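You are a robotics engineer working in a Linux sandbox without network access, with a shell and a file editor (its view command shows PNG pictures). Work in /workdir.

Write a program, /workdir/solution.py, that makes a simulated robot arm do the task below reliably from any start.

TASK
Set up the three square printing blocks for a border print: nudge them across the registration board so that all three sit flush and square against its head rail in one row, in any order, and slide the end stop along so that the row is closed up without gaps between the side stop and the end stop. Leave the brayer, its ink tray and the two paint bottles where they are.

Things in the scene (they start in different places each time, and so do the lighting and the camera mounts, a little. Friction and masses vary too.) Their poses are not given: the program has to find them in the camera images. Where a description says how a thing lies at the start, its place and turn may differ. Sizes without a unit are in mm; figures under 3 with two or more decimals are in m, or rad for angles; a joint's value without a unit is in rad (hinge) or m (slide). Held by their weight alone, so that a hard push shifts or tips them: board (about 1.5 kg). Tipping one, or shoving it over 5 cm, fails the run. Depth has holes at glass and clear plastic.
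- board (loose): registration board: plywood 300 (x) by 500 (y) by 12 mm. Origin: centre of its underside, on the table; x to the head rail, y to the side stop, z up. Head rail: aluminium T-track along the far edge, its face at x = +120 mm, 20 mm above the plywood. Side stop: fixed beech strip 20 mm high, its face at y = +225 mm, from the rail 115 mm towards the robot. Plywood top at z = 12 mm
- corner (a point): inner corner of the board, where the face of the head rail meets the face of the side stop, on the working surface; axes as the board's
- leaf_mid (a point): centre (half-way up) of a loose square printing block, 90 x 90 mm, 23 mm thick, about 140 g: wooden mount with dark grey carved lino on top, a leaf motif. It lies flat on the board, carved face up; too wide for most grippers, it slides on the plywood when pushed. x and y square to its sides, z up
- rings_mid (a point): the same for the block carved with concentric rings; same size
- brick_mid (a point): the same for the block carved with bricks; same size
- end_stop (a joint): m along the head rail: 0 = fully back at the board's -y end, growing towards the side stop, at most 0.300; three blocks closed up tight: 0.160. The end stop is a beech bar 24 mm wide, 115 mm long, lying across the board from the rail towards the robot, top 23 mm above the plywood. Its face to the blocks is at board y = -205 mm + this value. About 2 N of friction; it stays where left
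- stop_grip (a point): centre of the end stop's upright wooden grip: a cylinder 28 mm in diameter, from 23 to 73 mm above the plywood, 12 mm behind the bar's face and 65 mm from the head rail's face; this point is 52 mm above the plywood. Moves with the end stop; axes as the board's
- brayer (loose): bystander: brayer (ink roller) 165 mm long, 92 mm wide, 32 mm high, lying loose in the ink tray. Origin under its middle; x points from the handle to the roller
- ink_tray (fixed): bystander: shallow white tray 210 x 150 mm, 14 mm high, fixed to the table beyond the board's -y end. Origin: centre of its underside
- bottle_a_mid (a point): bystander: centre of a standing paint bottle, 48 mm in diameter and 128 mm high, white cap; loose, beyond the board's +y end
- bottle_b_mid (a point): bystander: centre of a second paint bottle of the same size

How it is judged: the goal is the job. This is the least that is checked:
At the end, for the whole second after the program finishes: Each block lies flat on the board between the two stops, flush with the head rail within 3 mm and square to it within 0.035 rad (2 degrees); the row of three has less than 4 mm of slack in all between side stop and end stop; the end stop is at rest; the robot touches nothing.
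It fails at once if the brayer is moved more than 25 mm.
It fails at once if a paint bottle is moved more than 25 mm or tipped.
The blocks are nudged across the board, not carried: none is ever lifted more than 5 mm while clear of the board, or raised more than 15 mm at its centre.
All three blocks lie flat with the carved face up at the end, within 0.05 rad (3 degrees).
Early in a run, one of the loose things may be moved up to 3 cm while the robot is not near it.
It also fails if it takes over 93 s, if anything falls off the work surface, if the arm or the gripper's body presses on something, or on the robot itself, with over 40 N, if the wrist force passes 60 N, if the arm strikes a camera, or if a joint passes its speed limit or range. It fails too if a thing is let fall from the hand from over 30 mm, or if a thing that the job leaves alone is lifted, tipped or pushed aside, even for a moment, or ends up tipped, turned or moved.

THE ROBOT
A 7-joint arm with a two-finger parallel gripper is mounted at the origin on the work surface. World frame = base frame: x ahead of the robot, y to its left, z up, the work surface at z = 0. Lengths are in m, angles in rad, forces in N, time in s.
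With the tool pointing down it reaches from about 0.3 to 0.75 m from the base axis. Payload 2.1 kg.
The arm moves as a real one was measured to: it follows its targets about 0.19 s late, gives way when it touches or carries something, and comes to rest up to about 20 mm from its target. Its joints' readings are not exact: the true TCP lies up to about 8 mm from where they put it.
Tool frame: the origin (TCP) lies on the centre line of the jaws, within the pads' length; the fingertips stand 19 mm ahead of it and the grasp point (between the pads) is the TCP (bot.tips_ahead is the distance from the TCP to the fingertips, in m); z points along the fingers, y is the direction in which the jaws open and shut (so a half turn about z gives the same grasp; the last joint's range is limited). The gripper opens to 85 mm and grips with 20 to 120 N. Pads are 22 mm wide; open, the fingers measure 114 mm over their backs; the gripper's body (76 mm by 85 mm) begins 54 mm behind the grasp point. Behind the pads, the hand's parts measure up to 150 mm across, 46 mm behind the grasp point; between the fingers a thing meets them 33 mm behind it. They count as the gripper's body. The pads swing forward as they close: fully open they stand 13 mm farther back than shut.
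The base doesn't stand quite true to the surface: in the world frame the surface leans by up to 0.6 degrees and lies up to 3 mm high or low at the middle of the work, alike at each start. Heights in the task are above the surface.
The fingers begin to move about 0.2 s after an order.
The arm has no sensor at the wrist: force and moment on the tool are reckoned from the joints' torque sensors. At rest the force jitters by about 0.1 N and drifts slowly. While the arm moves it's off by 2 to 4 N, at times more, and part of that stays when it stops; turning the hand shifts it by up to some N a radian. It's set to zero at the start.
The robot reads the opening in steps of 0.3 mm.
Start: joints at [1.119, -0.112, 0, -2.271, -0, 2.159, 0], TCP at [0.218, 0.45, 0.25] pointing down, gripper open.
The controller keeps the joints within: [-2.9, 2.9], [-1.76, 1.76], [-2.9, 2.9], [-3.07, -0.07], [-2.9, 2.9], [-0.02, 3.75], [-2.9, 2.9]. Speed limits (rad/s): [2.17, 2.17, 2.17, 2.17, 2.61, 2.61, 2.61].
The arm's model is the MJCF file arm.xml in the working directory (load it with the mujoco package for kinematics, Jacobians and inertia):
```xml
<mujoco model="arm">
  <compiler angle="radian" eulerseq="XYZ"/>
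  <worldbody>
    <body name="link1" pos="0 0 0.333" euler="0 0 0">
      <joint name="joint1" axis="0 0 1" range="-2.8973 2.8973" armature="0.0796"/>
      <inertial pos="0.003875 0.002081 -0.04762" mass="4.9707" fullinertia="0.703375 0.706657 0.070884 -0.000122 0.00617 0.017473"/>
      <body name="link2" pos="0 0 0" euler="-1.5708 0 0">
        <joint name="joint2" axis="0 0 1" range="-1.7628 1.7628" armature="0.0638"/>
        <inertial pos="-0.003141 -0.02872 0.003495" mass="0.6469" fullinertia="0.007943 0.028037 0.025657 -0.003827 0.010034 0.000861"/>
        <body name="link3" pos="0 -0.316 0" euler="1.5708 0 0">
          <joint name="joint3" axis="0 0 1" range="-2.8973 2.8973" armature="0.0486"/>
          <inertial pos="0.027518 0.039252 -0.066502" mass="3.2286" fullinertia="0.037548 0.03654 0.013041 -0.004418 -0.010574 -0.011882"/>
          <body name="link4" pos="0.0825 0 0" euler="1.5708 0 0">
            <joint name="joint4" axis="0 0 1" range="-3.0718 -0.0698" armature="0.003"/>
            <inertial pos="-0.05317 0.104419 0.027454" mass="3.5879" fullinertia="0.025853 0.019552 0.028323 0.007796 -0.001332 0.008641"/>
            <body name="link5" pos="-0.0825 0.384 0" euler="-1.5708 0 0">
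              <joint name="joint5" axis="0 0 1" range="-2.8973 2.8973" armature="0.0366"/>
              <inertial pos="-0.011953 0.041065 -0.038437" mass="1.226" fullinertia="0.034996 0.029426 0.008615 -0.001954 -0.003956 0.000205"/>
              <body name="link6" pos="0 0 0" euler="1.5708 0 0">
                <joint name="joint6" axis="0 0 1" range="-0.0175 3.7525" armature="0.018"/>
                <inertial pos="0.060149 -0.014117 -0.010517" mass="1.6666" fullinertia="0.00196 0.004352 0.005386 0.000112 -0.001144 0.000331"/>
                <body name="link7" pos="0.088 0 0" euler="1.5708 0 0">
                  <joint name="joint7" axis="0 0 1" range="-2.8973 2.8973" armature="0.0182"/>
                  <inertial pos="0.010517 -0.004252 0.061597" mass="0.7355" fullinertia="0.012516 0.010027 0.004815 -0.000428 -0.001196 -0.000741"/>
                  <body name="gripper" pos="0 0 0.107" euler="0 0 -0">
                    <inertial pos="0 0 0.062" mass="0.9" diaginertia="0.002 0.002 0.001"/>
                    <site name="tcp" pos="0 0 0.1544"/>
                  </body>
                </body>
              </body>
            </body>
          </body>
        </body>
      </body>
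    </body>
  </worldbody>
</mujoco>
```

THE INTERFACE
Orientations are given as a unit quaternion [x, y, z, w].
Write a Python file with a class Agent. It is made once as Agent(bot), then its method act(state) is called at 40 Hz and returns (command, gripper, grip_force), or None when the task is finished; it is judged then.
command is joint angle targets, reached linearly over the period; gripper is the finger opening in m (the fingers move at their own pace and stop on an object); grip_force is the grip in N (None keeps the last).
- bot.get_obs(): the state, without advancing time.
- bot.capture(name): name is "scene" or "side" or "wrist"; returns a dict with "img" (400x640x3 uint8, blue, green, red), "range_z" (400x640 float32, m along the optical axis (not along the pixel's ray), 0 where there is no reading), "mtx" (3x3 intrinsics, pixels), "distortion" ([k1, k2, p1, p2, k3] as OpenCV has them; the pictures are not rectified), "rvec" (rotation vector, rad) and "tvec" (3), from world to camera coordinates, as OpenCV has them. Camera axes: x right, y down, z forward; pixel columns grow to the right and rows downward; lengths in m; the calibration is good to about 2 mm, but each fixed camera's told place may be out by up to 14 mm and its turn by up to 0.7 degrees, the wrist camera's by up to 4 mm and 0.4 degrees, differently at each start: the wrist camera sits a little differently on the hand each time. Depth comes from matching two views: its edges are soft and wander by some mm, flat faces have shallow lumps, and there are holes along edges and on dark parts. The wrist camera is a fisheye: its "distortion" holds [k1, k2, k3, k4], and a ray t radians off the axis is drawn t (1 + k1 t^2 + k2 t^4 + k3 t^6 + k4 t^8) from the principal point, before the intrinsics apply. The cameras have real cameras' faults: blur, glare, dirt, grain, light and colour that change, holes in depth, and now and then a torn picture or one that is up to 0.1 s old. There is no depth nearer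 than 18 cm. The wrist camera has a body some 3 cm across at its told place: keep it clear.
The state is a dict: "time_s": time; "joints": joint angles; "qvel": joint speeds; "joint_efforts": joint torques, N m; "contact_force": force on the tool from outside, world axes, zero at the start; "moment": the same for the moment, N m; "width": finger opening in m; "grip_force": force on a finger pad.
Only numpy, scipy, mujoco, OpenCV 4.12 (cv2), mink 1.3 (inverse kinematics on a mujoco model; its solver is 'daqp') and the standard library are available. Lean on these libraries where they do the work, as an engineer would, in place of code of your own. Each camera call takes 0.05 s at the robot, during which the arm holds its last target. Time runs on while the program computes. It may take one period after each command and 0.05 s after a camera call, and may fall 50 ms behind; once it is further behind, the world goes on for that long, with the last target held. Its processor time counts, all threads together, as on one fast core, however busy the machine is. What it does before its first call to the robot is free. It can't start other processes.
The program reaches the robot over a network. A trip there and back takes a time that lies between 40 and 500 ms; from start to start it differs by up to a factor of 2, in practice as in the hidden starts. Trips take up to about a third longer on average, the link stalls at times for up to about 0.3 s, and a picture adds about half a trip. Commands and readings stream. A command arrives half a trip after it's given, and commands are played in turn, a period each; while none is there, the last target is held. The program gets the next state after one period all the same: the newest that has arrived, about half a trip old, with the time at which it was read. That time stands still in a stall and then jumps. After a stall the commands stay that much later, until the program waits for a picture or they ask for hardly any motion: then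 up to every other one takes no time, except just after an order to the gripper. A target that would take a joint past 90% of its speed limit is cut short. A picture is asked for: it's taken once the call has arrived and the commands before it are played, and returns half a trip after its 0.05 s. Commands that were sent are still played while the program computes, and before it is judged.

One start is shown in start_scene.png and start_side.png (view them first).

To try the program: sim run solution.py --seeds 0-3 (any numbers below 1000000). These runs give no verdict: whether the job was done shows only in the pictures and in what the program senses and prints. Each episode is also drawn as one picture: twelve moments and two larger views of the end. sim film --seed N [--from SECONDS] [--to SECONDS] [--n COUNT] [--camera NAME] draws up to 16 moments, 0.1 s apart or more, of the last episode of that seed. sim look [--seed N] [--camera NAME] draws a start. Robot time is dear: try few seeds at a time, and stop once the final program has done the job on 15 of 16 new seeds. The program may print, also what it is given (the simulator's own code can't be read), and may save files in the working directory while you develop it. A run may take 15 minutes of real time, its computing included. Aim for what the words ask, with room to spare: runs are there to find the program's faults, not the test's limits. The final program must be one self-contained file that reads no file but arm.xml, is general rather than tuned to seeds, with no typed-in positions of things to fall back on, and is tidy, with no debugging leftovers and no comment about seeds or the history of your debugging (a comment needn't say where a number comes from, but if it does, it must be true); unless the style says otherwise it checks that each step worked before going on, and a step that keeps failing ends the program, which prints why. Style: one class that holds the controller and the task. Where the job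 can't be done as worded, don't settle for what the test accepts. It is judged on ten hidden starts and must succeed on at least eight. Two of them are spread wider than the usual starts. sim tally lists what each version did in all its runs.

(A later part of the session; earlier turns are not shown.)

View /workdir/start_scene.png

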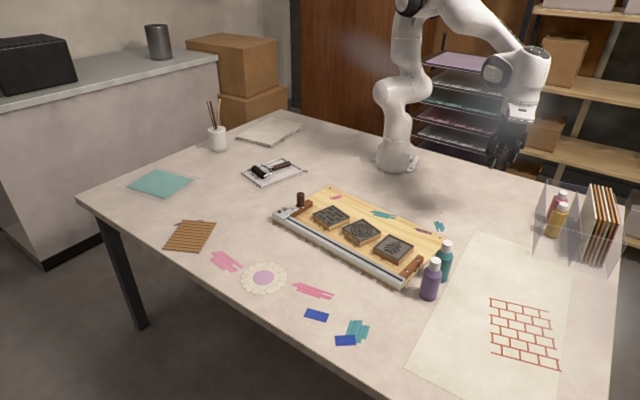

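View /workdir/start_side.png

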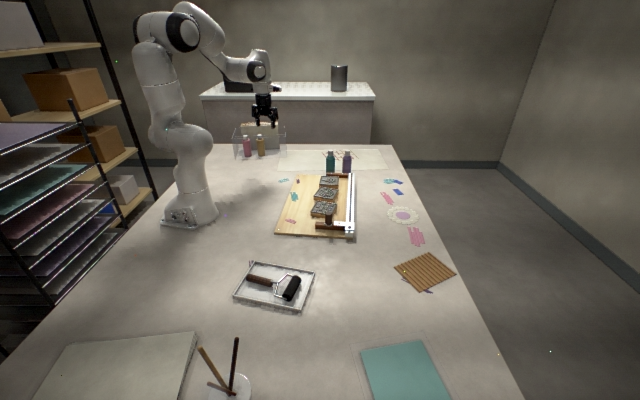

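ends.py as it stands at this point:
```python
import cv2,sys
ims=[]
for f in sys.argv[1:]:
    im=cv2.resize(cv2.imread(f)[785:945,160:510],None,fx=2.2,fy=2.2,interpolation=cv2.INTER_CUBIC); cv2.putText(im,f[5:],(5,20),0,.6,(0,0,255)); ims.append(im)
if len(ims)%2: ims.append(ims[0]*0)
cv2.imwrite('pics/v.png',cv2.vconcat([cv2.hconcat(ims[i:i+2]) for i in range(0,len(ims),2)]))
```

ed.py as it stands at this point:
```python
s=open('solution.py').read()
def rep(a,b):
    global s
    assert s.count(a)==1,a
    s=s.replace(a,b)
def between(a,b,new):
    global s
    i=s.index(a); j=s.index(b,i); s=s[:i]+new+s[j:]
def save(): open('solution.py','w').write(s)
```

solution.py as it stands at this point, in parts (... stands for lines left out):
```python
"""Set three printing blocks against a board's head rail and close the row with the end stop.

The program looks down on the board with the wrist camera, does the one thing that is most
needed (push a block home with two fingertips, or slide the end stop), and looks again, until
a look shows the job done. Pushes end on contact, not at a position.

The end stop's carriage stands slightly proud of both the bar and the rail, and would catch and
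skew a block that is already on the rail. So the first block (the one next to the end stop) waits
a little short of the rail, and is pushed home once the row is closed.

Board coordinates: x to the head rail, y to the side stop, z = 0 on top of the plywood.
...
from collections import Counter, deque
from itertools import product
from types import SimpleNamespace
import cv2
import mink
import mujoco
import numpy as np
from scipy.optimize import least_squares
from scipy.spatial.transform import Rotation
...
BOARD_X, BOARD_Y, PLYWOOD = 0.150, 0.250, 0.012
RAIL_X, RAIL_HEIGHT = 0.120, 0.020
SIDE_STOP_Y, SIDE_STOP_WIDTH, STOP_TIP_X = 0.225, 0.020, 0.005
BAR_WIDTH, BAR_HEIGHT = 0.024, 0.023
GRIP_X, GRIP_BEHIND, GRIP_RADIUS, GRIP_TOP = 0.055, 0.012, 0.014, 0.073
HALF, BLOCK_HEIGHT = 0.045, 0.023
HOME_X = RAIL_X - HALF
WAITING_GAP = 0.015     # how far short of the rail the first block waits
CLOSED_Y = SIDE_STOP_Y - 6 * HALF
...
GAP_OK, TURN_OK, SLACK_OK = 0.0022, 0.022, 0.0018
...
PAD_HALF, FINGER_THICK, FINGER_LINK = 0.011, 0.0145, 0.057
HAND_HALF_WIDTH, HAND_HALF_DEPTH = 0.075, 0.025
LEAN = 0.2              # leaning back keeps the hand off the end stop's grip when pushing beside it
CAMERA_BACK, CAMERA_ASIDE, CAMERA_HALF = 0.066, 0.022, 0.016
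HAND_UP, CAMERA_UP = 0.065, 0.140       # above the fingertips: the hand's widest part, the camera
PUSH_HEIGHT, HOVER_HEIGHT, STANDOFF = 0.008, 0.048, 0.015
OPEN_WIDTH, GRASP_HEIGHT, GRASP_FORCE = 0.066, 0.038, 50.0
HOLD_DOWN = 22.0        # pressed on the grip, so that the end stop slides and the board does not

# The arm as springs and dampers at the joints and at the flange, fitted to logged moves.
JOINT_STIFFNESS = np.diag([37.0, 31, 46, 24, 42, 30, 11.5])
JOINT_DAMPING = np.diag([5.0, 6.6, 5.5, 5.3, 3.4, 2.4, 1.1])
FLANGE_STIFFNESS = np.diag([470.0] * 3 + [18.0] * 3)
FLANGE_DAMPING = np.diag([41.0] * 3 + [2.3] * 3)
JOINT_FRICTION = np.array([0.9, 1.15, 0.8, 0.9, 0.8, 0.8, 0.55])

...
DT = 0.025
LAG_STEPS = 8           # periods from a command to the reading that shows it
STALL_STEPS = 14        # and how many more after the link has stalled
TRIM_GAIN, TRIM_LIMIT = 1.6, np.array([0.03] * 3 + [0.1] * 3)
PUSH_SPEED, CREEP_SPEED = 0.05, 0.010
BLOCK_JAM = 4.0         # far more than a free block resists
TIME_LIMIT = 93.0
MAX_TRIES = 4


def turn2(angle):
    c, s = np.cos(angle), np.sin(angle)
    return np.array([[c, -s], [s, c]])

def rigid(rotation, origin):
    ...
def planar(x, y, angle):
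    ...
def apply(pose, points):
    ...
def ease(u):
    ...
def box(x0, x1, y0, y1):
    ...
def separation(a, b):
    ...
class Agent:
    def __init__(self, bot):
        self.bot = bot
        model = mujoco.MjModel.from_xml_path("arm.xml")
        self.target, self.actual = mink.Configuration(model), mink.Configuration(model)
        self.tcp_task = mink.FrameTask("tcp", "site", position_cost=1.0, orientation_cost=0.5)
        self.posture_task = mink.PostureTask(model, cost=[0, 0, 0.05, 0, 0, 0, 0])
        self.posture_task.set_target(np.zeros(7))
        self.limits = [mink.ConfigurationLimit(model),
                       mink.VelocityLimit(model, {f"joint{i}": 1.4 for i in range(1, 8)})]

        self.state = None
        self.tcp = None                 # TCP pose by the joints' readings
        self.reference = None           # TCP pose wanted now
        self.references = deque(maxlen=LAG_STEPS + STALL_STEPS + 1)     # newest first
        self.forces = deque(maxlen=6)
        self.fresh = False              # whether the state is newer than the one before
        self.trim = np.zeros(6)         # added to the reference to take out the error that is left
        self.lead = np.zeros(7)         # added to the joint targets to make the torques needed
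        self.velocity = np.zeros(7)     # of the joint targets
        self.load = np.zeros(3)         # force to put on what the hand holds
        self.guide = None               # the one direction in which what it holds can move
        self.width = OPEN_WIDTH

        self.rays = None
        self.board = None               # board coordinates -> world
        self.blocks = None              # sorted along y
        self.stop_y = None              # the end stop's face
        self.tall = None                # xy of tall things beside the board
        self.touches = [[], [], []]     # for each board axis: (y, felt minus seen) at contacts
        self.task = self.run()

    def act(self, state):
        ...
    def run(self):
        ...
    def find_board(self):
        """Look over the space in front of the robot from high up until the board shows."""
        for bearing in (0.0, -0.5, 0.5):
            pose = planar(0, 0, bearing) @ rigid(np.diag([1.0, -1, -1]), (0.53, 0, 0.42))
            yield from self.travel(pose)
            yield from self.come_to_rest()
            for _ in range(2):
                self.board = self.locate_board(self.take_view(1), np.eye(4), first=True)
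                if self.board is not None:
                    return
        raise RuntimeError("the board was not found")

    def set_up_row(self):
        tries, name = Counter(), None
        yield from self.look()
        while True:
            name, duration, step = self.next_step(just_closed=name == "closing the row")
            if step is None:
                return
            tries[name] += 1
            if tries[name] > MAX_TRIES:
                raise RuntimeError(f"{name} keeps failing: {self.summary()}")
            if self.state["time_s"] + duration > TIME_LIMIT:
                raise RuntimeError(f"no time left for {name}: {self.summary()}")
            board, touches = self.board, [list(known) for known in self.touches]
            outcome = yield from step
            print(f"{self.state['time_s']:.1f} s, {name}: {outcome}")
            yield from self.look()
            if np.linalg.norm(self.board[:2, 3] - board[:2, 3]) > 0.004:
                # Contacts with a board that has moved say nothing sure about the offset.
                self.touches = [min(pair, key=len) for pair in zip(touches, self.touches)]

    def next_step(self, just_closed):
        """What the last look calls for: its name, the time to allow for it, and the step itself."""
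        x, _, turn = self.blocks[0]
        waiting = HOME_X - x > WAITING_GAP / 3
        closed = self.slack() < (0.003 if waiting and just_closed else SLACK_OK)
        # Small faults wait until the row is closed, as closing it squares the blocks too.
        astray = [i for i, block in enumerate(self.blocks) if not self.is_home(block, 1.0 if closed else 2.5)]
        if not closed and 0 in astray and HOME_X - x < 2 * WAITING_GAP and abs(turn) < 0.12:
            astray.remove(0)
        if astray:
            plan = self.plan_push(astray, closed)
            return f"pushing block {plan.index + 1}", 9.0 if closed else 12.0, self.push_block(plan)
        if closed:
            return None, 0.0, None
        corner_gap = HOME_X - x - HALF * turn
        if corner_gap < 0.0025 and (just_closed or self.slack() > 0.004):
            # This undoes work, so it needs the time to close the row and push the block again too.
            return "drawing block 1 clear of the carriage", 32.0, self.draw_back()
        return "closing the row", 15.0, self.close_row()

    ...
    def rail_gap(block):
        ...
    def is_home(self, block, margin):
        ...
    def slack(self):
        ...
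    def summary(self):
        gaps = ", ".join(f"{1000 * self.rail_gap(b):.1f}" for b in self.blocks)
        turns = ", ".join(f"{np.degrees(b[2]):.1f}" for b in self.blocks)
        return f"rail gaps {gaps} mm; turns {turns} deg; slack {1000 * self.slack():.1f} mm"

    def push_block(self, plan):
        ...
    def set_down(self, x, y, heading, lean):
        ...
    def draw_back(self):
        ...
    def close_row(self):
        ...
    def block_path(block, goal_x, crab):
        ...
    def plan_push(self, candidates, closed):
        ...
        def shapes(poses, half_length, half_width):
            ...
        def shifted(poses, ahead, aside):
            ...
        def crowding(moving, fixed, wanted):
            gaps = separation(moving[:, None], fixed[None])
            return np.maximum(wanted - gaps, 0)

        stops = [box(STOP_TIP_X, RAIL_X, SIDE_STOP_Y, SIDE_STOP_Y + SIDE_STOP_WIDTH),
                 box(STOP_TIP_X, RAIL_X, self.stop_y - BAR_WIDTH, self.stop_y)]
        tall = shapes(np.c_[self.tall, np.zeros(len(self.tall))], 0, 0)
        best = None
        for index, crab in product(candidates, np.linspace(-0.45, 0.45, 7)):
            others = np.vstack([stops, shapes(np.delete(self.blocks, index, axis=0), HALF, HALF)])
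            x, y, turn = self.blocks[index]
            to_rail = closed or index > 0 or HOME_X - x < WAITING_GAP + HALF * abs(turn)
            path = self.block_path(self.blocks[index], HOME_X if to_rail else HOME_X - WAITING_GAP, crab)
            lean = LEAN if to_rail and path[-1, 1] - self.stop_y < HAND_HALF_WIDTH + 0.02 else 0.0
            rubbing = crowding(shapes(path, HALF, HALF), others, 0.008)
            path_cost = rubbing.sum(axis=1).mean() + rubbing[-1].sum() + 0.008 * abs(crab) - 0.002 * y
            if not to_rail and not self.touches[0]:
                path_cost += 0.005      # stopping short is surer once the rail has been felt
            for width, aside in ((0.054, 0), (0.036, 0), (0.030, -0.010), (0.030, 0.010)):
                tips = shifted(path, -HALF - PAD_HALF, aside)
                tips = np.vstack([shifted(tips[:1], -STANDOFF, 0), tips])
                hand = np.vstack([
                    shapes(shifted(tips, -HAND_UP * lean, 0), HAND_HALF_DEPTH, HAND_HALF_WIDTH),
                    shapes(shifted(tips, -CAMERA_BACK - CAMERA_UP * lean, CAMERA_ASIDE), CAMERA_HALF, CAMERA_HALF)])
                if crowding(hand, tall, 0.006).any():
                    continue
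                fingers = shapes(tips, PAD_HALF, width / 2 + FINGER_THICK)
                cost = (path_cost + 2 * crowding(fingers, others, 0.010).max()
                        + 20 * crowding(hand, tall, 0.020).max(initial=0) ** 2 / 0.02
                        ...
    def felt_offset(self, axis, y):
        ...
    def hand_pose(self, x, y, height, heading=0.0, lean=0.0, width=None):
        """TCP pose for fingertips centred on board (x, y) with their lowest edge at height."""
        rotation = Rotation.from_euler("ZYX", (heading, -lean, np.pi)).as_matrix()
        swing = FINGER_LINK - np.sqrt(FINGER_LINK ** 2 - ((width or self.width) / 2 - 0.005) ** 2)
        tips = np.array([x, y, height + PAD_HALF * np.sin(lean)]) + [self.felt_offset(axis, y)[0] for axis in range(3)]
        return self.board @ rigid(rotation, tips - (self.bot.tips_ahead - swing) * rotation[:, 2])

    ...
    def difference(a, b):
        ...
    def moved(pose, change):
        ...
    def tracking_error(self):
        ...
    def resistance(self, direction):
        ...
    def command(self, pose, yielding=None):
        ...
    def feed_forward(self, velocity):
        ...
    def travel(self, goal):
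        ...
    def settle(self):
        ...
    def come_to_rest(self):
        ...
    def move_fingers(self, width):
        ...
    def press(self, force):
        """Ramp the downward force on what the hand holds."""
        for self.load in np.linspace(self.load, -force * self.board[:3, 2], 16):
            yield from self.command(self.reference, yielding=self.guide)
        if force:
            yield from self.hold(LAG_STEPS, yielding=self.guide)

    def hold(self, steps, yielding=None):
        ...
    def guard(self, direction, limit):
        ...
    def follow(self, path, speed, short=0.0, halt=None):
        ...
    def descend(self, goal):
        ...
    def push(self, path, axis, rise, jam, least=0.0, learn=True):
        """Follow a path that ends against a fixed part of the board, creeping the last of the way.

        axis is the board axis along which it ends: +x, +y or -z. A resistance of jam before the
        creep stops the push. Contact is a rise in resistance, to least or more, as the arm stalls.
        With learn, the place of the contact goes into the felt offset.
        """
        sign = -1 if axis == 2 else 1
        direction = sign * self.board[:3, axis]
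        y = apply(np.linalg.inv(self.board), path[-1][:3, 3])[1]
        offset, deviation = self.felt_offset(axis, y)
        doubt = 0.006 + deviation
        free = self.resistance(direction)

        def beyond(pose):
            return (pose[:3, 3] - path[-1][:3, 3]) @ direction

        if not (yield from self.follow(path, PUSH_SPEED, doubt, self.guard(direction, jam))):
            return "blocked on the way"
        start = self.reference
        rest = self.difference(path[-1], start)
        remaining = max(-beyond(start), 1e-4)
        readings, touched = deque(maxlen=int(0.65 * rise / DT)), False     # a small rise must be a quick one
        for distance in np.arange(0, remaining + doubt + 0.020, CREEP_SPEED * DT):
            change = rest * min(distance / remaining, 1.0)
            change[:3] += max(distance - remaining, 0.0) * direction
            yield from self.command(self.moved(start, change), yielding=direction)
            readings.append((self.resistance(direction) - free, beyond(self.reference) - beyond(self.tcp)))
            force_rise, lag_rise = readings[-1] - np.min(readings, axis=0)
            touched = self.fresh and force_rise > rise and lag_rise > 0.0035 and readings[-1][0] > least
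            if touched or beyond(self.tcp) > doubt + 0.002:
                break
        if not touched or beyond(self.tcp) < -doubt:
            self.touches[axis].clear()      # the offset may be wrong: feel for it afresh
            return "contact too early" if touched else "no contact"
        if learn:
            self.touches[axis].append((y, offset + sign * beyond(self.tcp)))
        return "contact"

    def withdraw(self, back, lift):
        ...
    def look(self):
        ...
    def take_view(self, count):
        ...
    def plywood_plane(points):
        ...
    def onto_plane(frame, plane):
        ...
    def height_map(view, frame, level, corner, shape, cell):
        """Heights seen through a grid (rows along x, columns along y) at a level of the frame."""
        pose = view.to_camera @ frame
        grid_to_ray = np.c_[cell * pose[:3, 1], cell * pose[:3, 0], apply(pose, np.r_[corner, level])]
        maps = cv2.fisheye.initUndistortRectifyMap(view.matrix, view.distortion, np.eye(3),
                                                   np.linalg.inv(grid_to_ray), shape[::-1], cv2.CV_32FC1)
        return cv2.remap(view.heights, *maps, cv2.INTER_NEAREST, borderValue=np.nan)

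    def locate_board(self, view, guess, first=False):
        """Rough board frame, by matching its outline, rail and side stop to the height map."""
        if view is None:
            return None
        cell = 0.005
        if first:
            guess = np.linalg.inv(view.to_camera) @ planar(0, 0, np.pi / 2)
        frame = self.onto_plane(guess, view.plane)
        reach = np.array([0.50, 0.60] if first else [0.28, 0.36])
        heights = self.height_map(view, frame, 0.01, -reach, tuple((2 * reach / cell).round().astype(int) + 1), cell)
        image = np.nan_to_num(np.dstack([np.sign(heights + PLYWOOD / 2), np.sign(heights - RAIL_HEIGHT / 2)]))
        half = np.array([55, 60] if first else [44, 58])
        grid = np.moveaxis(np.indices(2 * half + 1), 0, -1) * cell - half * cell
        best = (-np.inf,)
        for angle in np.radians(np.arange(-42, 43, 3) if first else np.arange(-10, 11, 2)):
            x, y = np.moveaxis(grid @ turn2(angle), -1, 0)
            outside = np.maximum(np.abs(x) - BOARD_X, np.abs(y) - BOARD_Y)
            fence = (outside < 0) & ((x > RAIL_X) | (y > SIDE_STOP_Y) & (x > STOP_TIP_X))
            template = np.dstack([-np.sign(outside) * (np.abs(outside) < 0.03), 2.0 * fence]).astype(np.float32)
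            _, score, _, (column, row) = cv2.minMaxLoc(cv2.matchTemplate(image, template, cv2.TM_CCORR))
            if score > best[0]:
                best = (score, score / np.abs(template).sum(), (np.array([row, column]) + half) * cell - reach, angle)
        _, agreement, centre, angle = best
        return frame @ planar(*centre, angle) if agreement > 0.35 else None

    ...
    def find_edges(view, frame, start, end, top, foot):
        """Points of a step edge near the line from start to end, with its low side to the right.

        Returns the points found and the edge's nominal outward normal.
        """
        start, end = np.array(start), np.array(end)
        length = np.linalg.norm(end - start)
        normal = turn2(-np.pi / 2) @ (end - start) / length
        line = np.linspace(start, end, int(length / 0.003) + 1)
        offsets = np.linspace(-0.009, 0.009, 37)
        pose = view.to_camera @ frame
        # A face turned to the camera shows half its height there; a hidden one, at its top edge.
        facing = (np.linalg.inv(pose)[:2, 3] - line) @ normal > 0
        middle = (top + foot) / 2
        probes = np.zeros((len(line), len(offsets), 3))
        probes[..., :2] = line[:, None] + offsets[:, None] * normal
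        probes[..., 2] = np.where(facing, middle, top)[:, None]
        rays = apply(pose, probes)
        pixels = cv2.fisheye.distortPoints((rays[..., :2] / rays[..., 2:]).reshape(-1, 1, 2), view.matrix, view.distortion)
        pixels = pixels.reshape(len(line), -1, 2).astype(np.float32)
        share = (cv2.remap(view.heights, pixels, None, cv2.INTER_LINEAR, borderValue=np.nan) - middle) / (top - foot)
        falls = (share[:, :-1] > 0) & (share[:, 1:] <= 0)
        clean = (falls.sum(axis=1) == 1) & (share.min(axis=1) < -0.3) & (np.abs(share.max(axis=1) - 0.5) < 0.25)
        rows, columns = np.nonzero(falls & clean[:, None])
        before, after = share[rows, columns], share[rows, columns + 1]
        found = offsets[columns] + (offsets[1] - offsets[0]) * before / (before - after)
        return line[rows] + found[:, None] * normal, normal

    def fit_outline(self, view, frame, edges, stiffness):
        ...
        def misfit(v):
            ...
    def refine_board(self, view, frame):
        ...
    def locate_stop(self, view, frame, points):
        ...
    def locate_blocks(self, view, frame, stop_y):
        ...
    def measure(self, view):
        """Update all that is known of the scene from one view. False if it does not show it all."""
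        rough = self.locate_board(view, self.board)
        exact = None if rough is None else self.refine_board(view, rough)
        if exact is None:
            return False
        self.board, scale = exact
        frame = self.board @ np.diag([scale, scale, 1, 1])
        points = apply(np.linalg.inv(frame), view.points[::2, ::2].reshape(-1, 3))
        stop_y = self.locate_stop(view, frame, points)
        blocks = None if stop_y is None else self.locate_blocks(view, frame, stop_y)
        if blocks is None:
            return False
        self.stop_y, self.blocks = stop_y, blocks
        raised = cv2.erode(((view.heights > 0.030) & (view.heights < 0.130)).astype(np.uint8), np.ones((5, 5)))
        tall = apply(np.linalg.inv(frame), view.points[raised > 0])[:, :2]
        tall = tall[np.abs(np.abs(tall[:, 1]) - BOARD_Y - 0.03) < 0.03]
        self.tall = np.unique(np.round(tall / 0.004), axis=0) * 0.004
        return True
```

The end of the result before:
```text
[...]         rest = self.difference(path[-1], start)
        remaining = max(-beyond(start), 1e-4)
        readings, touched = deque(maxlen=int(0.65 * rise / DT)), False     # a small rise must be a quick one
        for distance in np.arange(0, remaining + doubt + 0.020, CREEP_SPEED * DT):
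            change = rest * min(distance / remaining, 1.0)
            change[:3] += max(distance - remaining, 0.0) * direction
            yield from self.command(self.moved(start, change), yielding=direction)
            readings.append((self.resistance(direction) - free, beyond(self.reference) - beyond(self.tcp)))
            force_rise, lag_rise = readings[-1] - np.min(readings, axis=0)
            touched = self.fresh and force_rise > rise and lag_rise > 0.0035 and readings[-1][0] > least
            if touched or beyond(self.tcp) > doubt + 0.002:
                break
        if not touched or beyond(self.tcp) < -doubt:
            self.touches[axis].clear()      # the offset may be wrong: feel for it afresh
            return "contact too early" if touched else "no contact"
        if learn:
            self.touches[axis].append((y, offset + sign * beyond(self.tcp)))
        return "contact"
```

```bash
cd /workdir; cat > e3.py <<'E'
import pickle,numpy as np,cv2,sys
from solution import *
np.set_printoptions(precision=1,suppress=True,linewidth=220)
class B:
    tips_ahead=.019
    def capture(s,n): return s.c
for f in ('data/r2190720.pkl','data/r2188624.pkl'):
  caps,log,meas=pickle.load(open(f,'rb')); b=B(); a=Agent(b)
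  for ci,g,ok,bd,bl,sy in meas[-3:]:
    b.c=caps[ci]; v=a.take_view(1)
    p,n=a.find_edges(v,bd,(.03,.22),(.03,.045),.023,0)
    print(np.degrees(bl[:,2]),np.array([np.mean(p[np.abs(p[:,1]-y)<.005,0]-.03)*1000 for y in np.arange(.05,.22,.01)]))
    print([len(a.find_edges(v,bd@planar(*bl[1]),turn2(j*np.pi/2)@(.045,-.038),turn2(j*np.pi/2)@(.045,.038),.023,0)[0]) for j in range(4)])
E
python e3.py 2>/dev/null; python ends.py pics/film_21_42.png pics/film_16_11.png pics/film_20_41.png pics/film_22_43.png
```

View /workdir/pics/v.png

```text
[-0.2 -1.5 -0.6] [-1.4 -1.3 -0.2 -0.7 -0.1  0.1  0.1  0.6  0.6  0.7  0.4 -0.3 -0.5 -0.   0.4  0.7  1.1]
[0, 0, 26, 1]
[-0.3 -1.3 -0.7] [-1.9 -0.8 -0.6 -0.3 -0.2 -0.3  0.7  0.8  0.4  0.4 -0.2 -0.7 -0.7  0.1  0.5  0.6  0.4]
[0, 0, 26, 1]
[-0.8 -0.9 -0.4] [-1.5 -0.4 -0.9 -0.9 -0.7 -1.1  0.2  0.1  0.1 -0.1  0.1 -0.5 -0.1  0.1  0.7  0.6  0.1]
[0, 0, 26, 0]
[-0.6  0.4  0.6] [-0.7 -1.3 -1.5 -0.6  nan  nan  nan  0.7  0.2 -0.8  0.  -0.   0.3 -0.5 -0.8 -0.6  1. ]
[0, 26, 26, 26]
[ 0.2 -1.  -0.1] [-0.5 -1.5 -1.6 -0.7 -1.9 -1.7 -0.6 -0.2 -0.2 -1.  -0.4 -0.6 -0.2 -1.2 -1.8 -1.1  0.4]
[0, 0, 26, 1]
[ 0.1 -1.1 -0.3] [-1.1 -0.9 -1.2 -0.2 -0.8 -0.9  0.1  0.4  0.2 -0.5 -0.6 -0.2 -0.3 -1.4 -1.7 -0.3  0.5]
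[0, 0, 26, 0]
```

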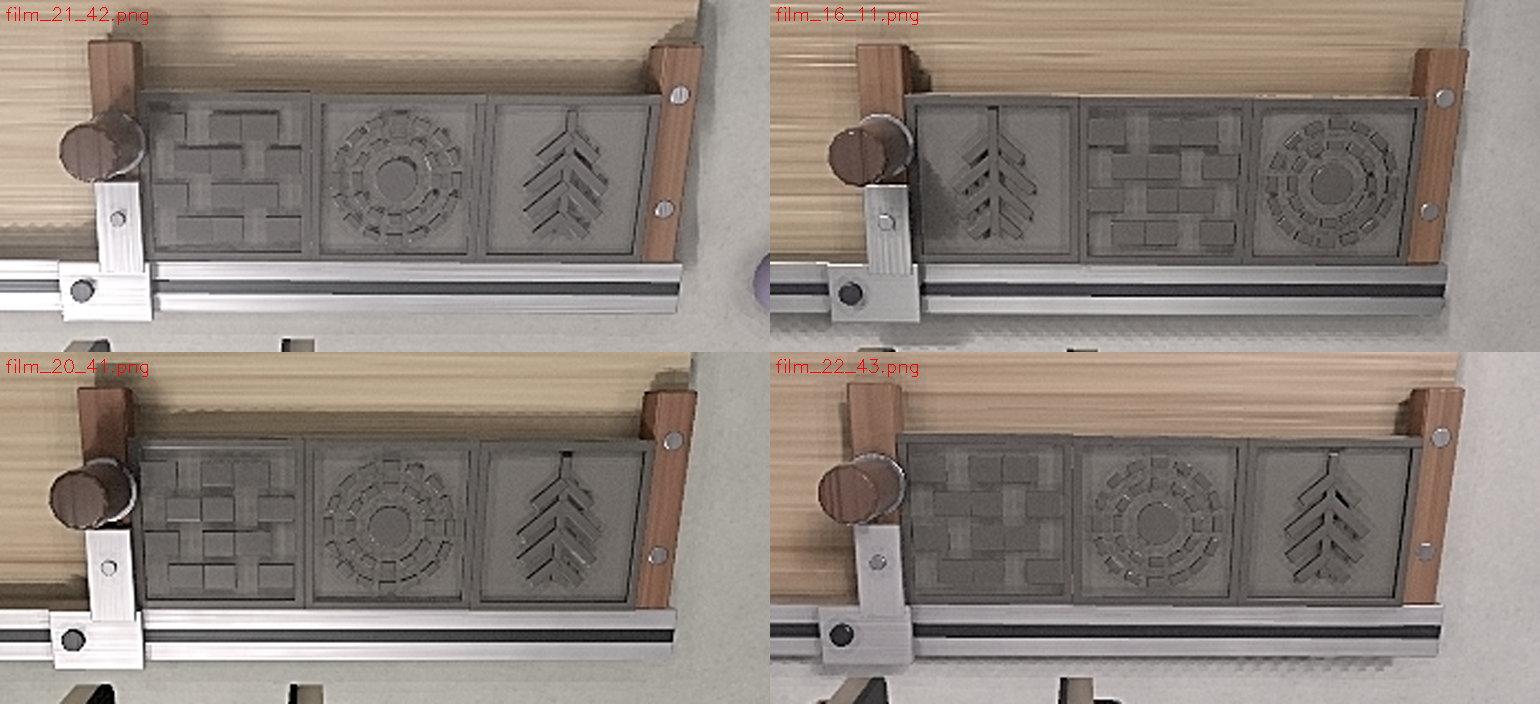

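```bash
cd /workdir; python - <<'E'
from ed import *
rep('''        self.stop_y, self.blocks = stop_y, blocks
''','''        self.stop_y, self.blocks = stop_y, blocks
        if blocks[:, 0].min() > STOP_TIP_X:
            # Between parallel stops, a block has no more room to turn than the slack gives it.
            room = (max(self.slack(), 0.0) + 0.0015) / (2 * HALF)
            blocks[:, 2] = np.clip(blocks[:, 2], -room, room)
''')
rep('''        corner_gap = HOME_X - x - HALF * turn
        if corner_gap < 0.0025 and''','''        narrowest_gap = HOME_X - x - HALF * abs(turn)
        if narrowest_gap < 0.0025 and''')
rep("MAX_TRIES = 4","MAX_TRIES = 5")
rep("a look shows the job done. Pushes end on contact, not at a position.","a look shows the job done. Pushes onto the rail or the side stop end on contact.")
rep('''# The arm as springs and dampers at the joints and at the flange, fitted to logged moves.''','''# An approximate model of the arm: springs and dampers at the joints and the flange, and friction.''')
rep("+ 20 * crowding(hand, tall, 0.020).max(initial=0) ** 2 / 0.02","+ 1000 * crowding(hand, tall, 0.020).max(initial=0) ** 2")
rep('''        for self.load in np.linspace(self.load, -force * self.board[:3, 2], 16):
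''','''        for load in np.linspace(self.load, -force * self.board[:3, 2], 16):
            self.load = load
''')
rep('''        readings, touched = deque(maxlen=int(0.65 * rise / DT)), False     # a small rise must be a quick one
''','''        readings = deque(maxlen=int(0.65 * rise / DT))      # a small rise must be a quick one
        touched = False
''')
rep('''        tips = np.array([x, y, height + PAD_HALF * np.sin(lean)]) + [self.felt_offset(axis, y)[0] for axis in range(3)]
''','''        offset = [self.felt_offset(axis, y)[0] for axis in range(3)]
        tips = np.array([x, y, height + PAD_HALF * np.sin(lean)]) + offset
''')
rep('''        self.blocks = None   ''','''        self.first_board = None         # the same at the first look
        self.blocks = None   ''')
rep('''        yield from self.look()
        while True:''','''        yield from self.look()
        self.first_board = self.board
        while True:''')
rep('''        return f"rail gaps {gaps} mm; turns {turns} deg; slack {1000 * self.slack():.1f} mm"''','''        shift = np.linalg.norm(self.board[:2, 3] - self.first_board[:2, 3])
        return (f"rail gaps {gaps} mm; turns {turns} deg; slack {1000 * self.slack():.1f} mm; "
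                f"board shifted {1000 * shift:.1f} mm")''')
rep('''        heights = self.height_map(view, frame, 0.01, -reach, tuple((2 * reach / cell).round().astype(int) + 1), cell)
''','''        shape = tuple((2 * reach / cell).round().astype(int) + 1)
        heights = self.height_map(view, frame, 0.01, -reach, shape, cell)
''')
rep('''        pixels = cv2.fisheye.distortPoints((rays[..., :2] / rays[..., 2:]).reshape(-1, 1, 2), view.matrix, view.distortion)
''','''        flat = (rays[..., :2] / rays[..., 2:]).reshape(-1, 1, 2)
        pixels = cv2.fisheye.distortPoints(flat, view.matrix, view.distortion)
''')
rep('''    def locate_board(self, view, guess, first=False):
        """Rough board frame, by matching its outline, rail and side stop to the height map."""
        if view is None:
            return None
        cell = 0.005
        if first:
            guess = np.linalg.inv(view.to_camera) @ planar(0, 0, np.pi / 2)
''','''    def locate_board(self, view):
        """Rough board frame, by matching its outline, rail and side stop to the height map; or None.

        The search is around where the board was last seen, or, the first time, all over the view.
        """
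        if view is None:
            return None
        cell, first = 0.005, self.board is None
        guess = np.linalg.inv(view.to_camera) @ planar(0, 0, np.pi / 2) if first else self.board
''')
rep("self.take_view(1), np.eye(4), first=True)","self.take_view(1))")
rep("self.locate_board(view, self.board)","self.locate_board(view)")
rep("        self.rays = None\n","        self.rays = None                # of the wrist camera's pixels\n")
save()
E
awk 'length>120' solution.py; sed -n '/--- seeing/,$p' solution.py
cat > batch.sh <<'E'
for s in "$@"; do sim run solution.py --seeds $s > fin$s.txt & done; wait; for s in "$@"; do cat fin$s.txt; done
E
bash batch.sh 100 101 102 103
```

```text
    # ------------------------------------------------------------------ seeing

    def look(self):
        """Measure the board, the end stop and the blocks from above."""
        # The finer verdicts come once no more than one block is left to be pushed.
        waiting = 3 if self.blocks is None else sum(self.rail_gap(block) > 0.01 for block in self.blocks)
        shots = 2 if waiting > 1 else 5
        for x, y, height in ((0.075, 0.02, 0.26), (0.05, 0.0, 0.34), (0.10, 0.04, 0.34)):
            yield from self.travel(self.hand_pose(x, y, height))
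            yield from self.come_to_rest()
            for _ in range(2):
                if self.measure(self.take_view(shots)):
                    return
        raise RuntimeError("the board, the end stop and three blocks could not be made out")

    def take_view(self, count):
        """The mean of some wrist depth pictures as heights above the plywood; None if it is not seen."""
        shots = [self.bot.capture("wrist") for _ in range(count)]
        shot = shots[count // 2]
        matrix, distortion = np.array(shot["mtx"], float), np.array(shot["distortion"], float)
        depths = np.array([s["range_z"] for s in shots], np.float32)
        depth = depths.sum(axis=0) / np.maximum((depths > 0).sum(axis=0), 1).astype(np.float32)
        if self.rays is None:
            pixels = np.indices(depth.shape, float)[::-1].reshape(2, -1).T[:, None]
            flat = cv2.fisheye.undistortPoints(np.ascontiguousarray(pixels), matrix, distortion)
            self.rays = np.dstack([flat.reshape(*depth.shape, 2), np.ones(depth.shape)])
        to_camera = rigid(cv2.Rodrigues(np.array(shot["rvec"], float))[0], np.ravel(shot["tvec"]))

        valid = (depth > 0).astype(np.float32)
        support = cv2.blur(valid, (3, 3))
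        filled = np.where(support > 0.4, cv2.blur(depth, (3, 3)) / np.maximum(support, 0.1), np.nan)
        points = apply(np.linalg.inv(to_camera), self.rays * np.where(valid, depth, filled)[..., None])
        plane = self.plywood_plane(points[::6, ::6].reshape(-1, 3))
        if plane is None:
            return None
        heights = (points[..., 2] - points[..., :2] @ plane[:2] - plane[2]).astype(np.float32)
        return SimpleNamespace(points=points, heights=heights, plane=plane, to_camera=to_camera,
                               matrix=matrix, distortion=distortion)

    @staticmethod
    def plywood_plane(points):
        """(a, b, c) of z = a x + b y + c for the level that lies one plywood above the table."""
        points = points[np.abs(points[:, 2]) < 0.04]
        if len(points) < 500:
            return None
        design, z = np.c_[points[:, :2], np.ones(len(points))], points[:, 2]
        triples = np.random.default_rng(0).integers(len(z), size=(150, 3))
        planes = (np.linalg.pinv(design[triples]) @ z[triples][..., None])[..., 0]
        planes = planes[np.abs(planes[:, :2]).max(axis=1) < 0.05]
        if not len(planes):
            return None
        plane = planes[np.argmax((np.abs(planes @ design.T - z) < 0.002).sum(axis=1))]
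        # The largest plane is either the plywood or the table.
        above = z - design @ plane
        if np.sum(np.abs(above - PLYWOOD) < 0.003) > np.sum(np.abs(above + PLYWOOD) < 0.003):
            plane = plane + (0, 0, PLYWOOD)
        for _ in range(3):
            near = np.abs(z - design @ plane) < 0.003
            if near.sum() < 150:
                return None
            plane = np.linalg.lstsq(design[near], z[near], rcond=None)[0]
        return plane

    @staticmethod
    def onto_plane(frame, plane):
        """The frame with the same place and heading, laid on the plane."""
        normal = np.array([-plane[0], -plane[1], 1.0])
        normal /= np.linalg.norm(normal)
        side = np.cross(normal, frame[:3, 0])
        side /= np.linalg.norm(side)
        x, y = frame[:2, 3]
        return rigid(np.c_[np.cross(side, normal), side, normal], (x, y, plane @ (x, y, 1)))

    @staticmethod
    def height_map(view, frame, level, corner, shape, cell):
        """Heights seen through a grid (rows along x, columns along y) at a level of the frame."""
        pose = view.to_camera @ frame
        grid_to_ray = np.c_[cell * pose[:3, 1], cell * pose[:3, 0], apply(pose, np.r_[corner, level])]
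        maps = cv2.fisheye.initUndistortRectifyMap(view.matrix, view.distortion, np.eye(3),
                                                   np.linalg.inv(grid_to_ray), shape[::-1], cv2.CV_32FC1)
        return cv2.remap(view.heights, *maps, cv2.INTER_NEAREST, borderValue=np.nan)

    def locate_board(self, view):
        """Rough board frame, by matching its outline, rail and side stop to the height map; or None.

        The search is around where the board was last seen, or, the first time, all over the view.
        """
        if view is None:
            return None
        cell, first = 0.005, self.board is None
        guess = np.linalg.inv(view.to_camera) @ planar(0, 0, np.pi / 2) if first else self.board
        frame = self.onto_plane(guess, view.plane)
        reach = np.array([0.50, 0.60] if first else [0.28, 0.36])
        shape = tuple((2 * reach / cell).round().astype(int) + 1)
        heights = self.height_map(view, frame, 0.01, -reach, shape, cell)
        image = np.nan_to_num(np.dstack([np.sign(heights + PLYWOOD / 2), np.sign(heights - RAIL_HEIGHT / 2)]))
        half = np.array([55, 60] if first else [44, 58])
        grid = np.moveaxis(np.indices(2 * half + 1), 0, -1) * cell - half * cell
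        best = (-np.inf,)
        for angle in np.radians(np.arange(-42, 43, 3) if first else np.arange(-10, 11, 2)):
            x, y = np.moveaxis(grid @ turn2(angle), -1, 0)
            outside = np.maximum(np.abs(x) - BOARD_X, np.abs(y) - BOARD_Y)
            fence = (outside < 0) & ((x > RAIL_X) | (y > SIDE_STOP_Y) & (x > STOP_TIP_X))
            template = np.dstack([-np.sign(outside) * (np.abs(outside) < 0.03), 2.0 * fence]).astype(np.float32)
            _, score, _, (column, row) = cv2.minMaxLoc(cv2.matchTemplate(image, template, cv2.TM_CCORR))
            if score > best[0]:
                best = (score, score / np.abs(template).sum(), (np.array([row, column]) + half) * cell - reach, angle)
        _, agreement, centre, angle = best
        return frame @ planar(*centre, angle) if agreement > 0.35 else None

    @staticmethod
    def find_edges(view, frame, start, end, top, foot):
        """Points of a step edge near the line from start to end, with its low side to the right.

        Returns the points found and the edge's nominal outward normal.
        """
        start, end = np.array(start), np.array(end)
        length = np.linalg.norm(end - start)
        normal = turn2(-np.pi / 2) @ (end - start) / length
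        line = np.linspace(start, end, int(length / 0.003) + 1)
        offsets = np.linspace(-0.009, 0.009, 37)
        pose = view.to_camera @ frame
        # A face turned to the camera shows half its height there; a hidden one, at its top edge.
        facing = (np.linalg.inv(pose)[:2, 3] - line) @ normal > 0
        middle = (top + foot) / 2
        probes = np.zeros((len(line), len(offsets), 3))
        probes[..., :2] = line[:, None] + offsets[:, None] * normal
        probes[..., 2] = np.where(facing, middle, top)[:, None]
        rays = apply(pose, probes)
        flat = (rays[..., :2] / rays[..., 2:]).reshape(-1, 1, 2)
        pixels = cv2.fisheye.distortPoints(flat, view.matrix, view.distortion)
        pixels = pixels.reshape(len(line), -1, 2).astype(np.float32)
        share = (cv2.remap(view.heights, pixels, None, cv2.INTER_LINEAR, borderValue=np.nan) - middle) / (top - foot)
        falls = (share[:, :-1] > 0) & (share[:, 1:] <= 0)
        clean = (falls.sum(axis=1) == 1) & (share.min(axis=1) < -0.3) & (np.abs(share.max(axis=1) - 0.5) < 0.25)
        rows, columns = np.nonzero(falls & clean[:, None])
        before, after = share[rows, columns], share[rows, columns + 1]
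        found = offsets[columns] + (offsets[1] - offsets[0]) * before / (before - after)
        return line[rows] + found[:, None] * normal, normal

    def fit_outline(self, view, frame, edges, stiffness):
        """Fit (x, y, turn, scale - 1) of an outline to its edges, each (start, end, top, foot).

        stiffness holds each parameter to zero. Returns them, and the count of points on each edge.
        """
        found = [self.find_edges(view, frame, *edge) for edge in edges]
        points = np.vstack([p for p, _ in found])
        normals = np.vstack([np.tile(n, (len(p), 1)) for p, n in found])
        distances = np.concatenate([np.full(len(p), n @ edge[0]) for (p, n), edge in zip(found, edges)])

        def misfit(v):
            local = (points - v[:2]) @ turn2(v[2]) / (1 + v[3])
            return np.r_[np.sum(local * normals, axis=1) - distances, stiffness * v]

        guess = np.zeros(4)
        for loss in ("soft_l1", "cauchy"):
            fit = least_squares(misfit, guess, loss=loss, f_scale=0.001, x_scale=(1, 1, 10, 5), gtol=1e-12)
            guess = fit.x
        close = np.split(np.abs(fit.fun[:-4]) < 0.002, np.cumsum([len(p) for p, _ in found])[:-1])
        return fit.x, np.array([c.sum() for c in close])

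    def refine_board(self, view, frame):
        """The exact board frame and the scale at which the camera sees it, or None."""
        x, y, inset = BOARD_X, BOARD_Y, 0.008
        edges = [((RAIL_X, SIDE_STOP_Y - inset), (RAIL_X, -y + inset), RAIL_HEIGHT, 0),
                 ((x, -y + inset), (x, y - inset), RAIL_HEIGHT, -PLYWOOD),
                 ((-x + inset, -y), (RAIL_X - inset, -y), 0, -PLYWOOD),
                 ((STOP_TIP_X - inset, y), (-x + inset, y), 0, -PLYWOOD),
                 ((STOP_TIP_X + inset, SIDE_STOP_Y), (RAIL_X - inset, SIDE_STOP_Y), RAIL_HEIGHT, 0),
                 ((-x, y - inset), (-x, -y + inset), 0, -PLYWOOD)]
        for _ in range(2):
            fit, counts = self.fit_outline(view, frame, edges, np.array([0.1, 0.1, 0.01, 0.05]))
            frame = frame @ planar(*fit[:3])
        seen = counts[:2].sum() > 40 and counts[2] > 10 and counts[3:5].sum() > 10
        return (frame, 1 + fit[3]) if seen else None

    def locate_stop(self, view, frame, points):
        """y of the end stop's face: roughly from its grip, exactly from its bar; or None."""
        grip = points[(np.abs(points[:, 2] - GRIP_TOP) < 0.008) & (np.abs(points[:, 0] - GRIP_X) < 0.03)
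                      & (np.abs(points[:, 1]) < BOARD_Y)]
        if len(grip) < 20:
            return None
        face = np.median(grip[:, 1]) + GRIP_BEHIND
        near, far = STOP_TIP_X + 0.005, RAIL_X - 0.030
        edges = [((far, 0), (near, 0), BAR_HEIGHT, 0), ((near, -BAR_WIDTH), (far, -BAR_WIDTH), BAR_HEIGHT, 0)]
        for _ in range(2):
            fit, counts = self.fit_outline(view, frame @ planar(0, face, 0), edges, np.array([1, 0.01, 100, 100]))
            face += fit[1]
        return face if counts.sum() >= 5 else None

    def locate_blocks(self, view, frame, stop_y):
        """The three blocks, each by a template search and then a fit to its free edges; or None."""
        cell, corner = 0.002, np.array([-0.200, -0.300])
        heights = self.height_map(view, frame, BLOCK_HEIGHT, corner, (200, 300), cell)
        x, y = corner[:, None, None] + cell * np.indices(heights.shape)
        between_stops = (y < SIDE_STOP_Y) & (y > stop_y) | (x < STOP_TIP_X - 0.004) & (np.abs(y) < BOARD_Y)
        image = np.nan_to_num(np.sign(heights - 0.6 * BLOCK_HEIGHT))
        image[~between_stops | (x > RAIL_X)] = -1
        grid = np.moveaxis(np.indices((73, 73)), 0, -1) * cell - 36 * cell
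        angles = np.radians(np.arange(-45, 45, 3))
        templates = []
        for angle in angles:
            outside = np.abs(grid @ turn2(angle)).max(axis=-1) - HALF
            templates.append(np.where(outside < 0, 1.0, -0.5 * (outside < 0.006)).astype(np.float32))
        a, b = HALF, HALF - 0.007
        edges = [(turn2(k * np.pi / 2) @ (a, -b), turn2(k * np.pi / 2) @ (a, b), BLOCK_HEIGHT, 0) for k in range(4)]
        blocks = []
        for _ in range(3):
            matches = [cv2.minMaxLoc(cv2.matchTemplate(image, t, cv2.TM_CCORR)) for t in templates]
            best = np.argmax([m[1] for m in matches])
            block = np.r_[corner + cell * (np.array(matches[best][3][::-1]) + 36), angles[best]]
            for _ in range(2):
                fit, counts = self.fit_outline(view, frame @ planar(*block), edges, np.array([0.3, 0.3, 0.01, 100]))
                block += np.r_[turn2(block[2]) @ fit[:2], fit[2]]
            inside = np.abs((np.dstack([x, y]) - block[:2]) @ turn2(block[2])).max(axis=-1) < HALF
            if image[inside].mean() < 0.65 or counts.sum() < 15:
                return None
            image[inside] = -1
            blocks.append(block)
        return np.array(sorted(blocks, key=lambda block: block[1]))

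    def measure(self, view):
        """Update all that is known of the scene from one view. False if it does not show it all."""
        rough = self.locate_board(view)
        exact = None if rough is None else self.refine_board(view, rough)
        if exact is None:
            return False
        self.board, scale = exact
        frame = self.board @ np.diag([scale, scale, 1, 1])
        points = apply(np.linalg.inv(frame), view.points[::2, ::2].reshape(-1, 3))
        stop_y = self.locate_stop(view, frame, points)
        blocks = None if stop_y is None else self.locate_blocks(view, frame, stop_y)
        if blocks is None:
            return False
        self.stop_y, self.blocks = stop_y, blocks
        if blocks[:, 0].min() > STOP_TIP_X:
            # Between parallel stops, a block has no more room to turn than the slack gives it.
            room = (max(self.slack(), 0.0) + 0.0015) / (2 * HALF)
            blocks[:, 2] = np.clip(blocks[:, 2], -room, room)
        raised = cv2.erode(((view.heights > 0.030) & (view.heights < 0.130)).astype(np.uint8), np.ones((5, 5)))
        tall = apply(np.linalg.inv(frame), view.points[raised > 0])[:, :2]
        tall = tall[np.abs(np.abs(tall[:, 1]) - BOARD_Y - 0.03) < 0.03]
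        self.tall = np.unique(np.round(tall / 0.004), axis=0) * 0.004
        return True
seed 100: ran (57.36 s, 0.4 s of it while the program computed)
  peaks (forces smoothed over 0.04 s; joint_speed as a share of its limit): {'wrist_N': 19.56, 'joint_speed': 0.48}
  printed:
    13.6 s, pushing block 3: contact
    24.1 s, pushing block 2: contact
    31.1 s, pushing block 1: left short of the rail
    45.4 s, closing the row: contact
    53.7 s, pushing block 1: contact
    done at 55.3 s: rail gaps 0.7, 0.5, 0.8 mm; turns 0.0, -0.3, 0.3 deg; slack 0.5 mm; board shifted 0.3 mm
seed 100 drawn, picture: /workdir/pics/film_24_100.png
1 run
seed 101: ran (61.08 s, 0.47 s of it while the program computed)
  peaks (forces smoothed over 0.04 s; joint_speed as a share of its limit): {'wrist_N': 22.25, 'joint_speed': 0.5}
  printed:
    15.1 s, pushing block 3: contact
    24.2 s, pushing block 2: contact
    34.8 s, pushing block 1: left short of the rail
    49.4 s, closing the row: contact
    57.4 s, pushing block 1: contact
    done at 59.0 s: rail gaps 1.6, 0.7, 0.2 mm; turns -1.0, -0.6, -0.3 deg; slack -0.5 mm; board shifted 0.2 mm
seed 101 drawn, picture: /workdir/pics/film_26_101.png
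1 run
seed 102: ran (58.18 s, 0.39 s of it while the program computed)
  peaks (forces smoothed over 0.04 s; joint_speed as a share of its limit): {'wrist_N': 20.23, 'joint_speed': 0.57}
  printed:
    14.1 s, pushing block 3: contact
    24.5 s, pushing block 2: contact
    31.5 s, pushing block 1: left short of the rail
    46.3 s, closing the row: contact
    54.4 s, pushing block 1: contact
    done at 56.2 s: rail gaps 1.4, 1.6, 0.7 mm; turns -0.2, -1.2, -0.4 deg; slack 0.4 mm; board shifted 1.7 mm
seed 102 drawn, picture: /workdir/pics/film_25_102.png
1 run
seed 103: ran (58.67 s, 0.46 s of it while the program computed)
  peaks (forces smoothed over 0.04 s; joint_speed as a share of its limit): {'wrist_N': 21.48, 'joint_speed': 0.49}
  printed:
    14.0 s, pushing block 2: contact
    23.5 s, pushing block 3: contact
    32.8 s, pushing block 1: left short of the rail
    46.8 s, closing the row: contact
    55.0 s, pushing block 1: contact
    done at 56.6 s: rail gaps 1.6, 0.7, 0.6 mm; turns -0.3, 0.3, 0.2 deg; slack -0.1 mm; board shifted 0.9 mm
seed 103 drawn, picture: /workdir/pics/film_23_103.png
1 run
```

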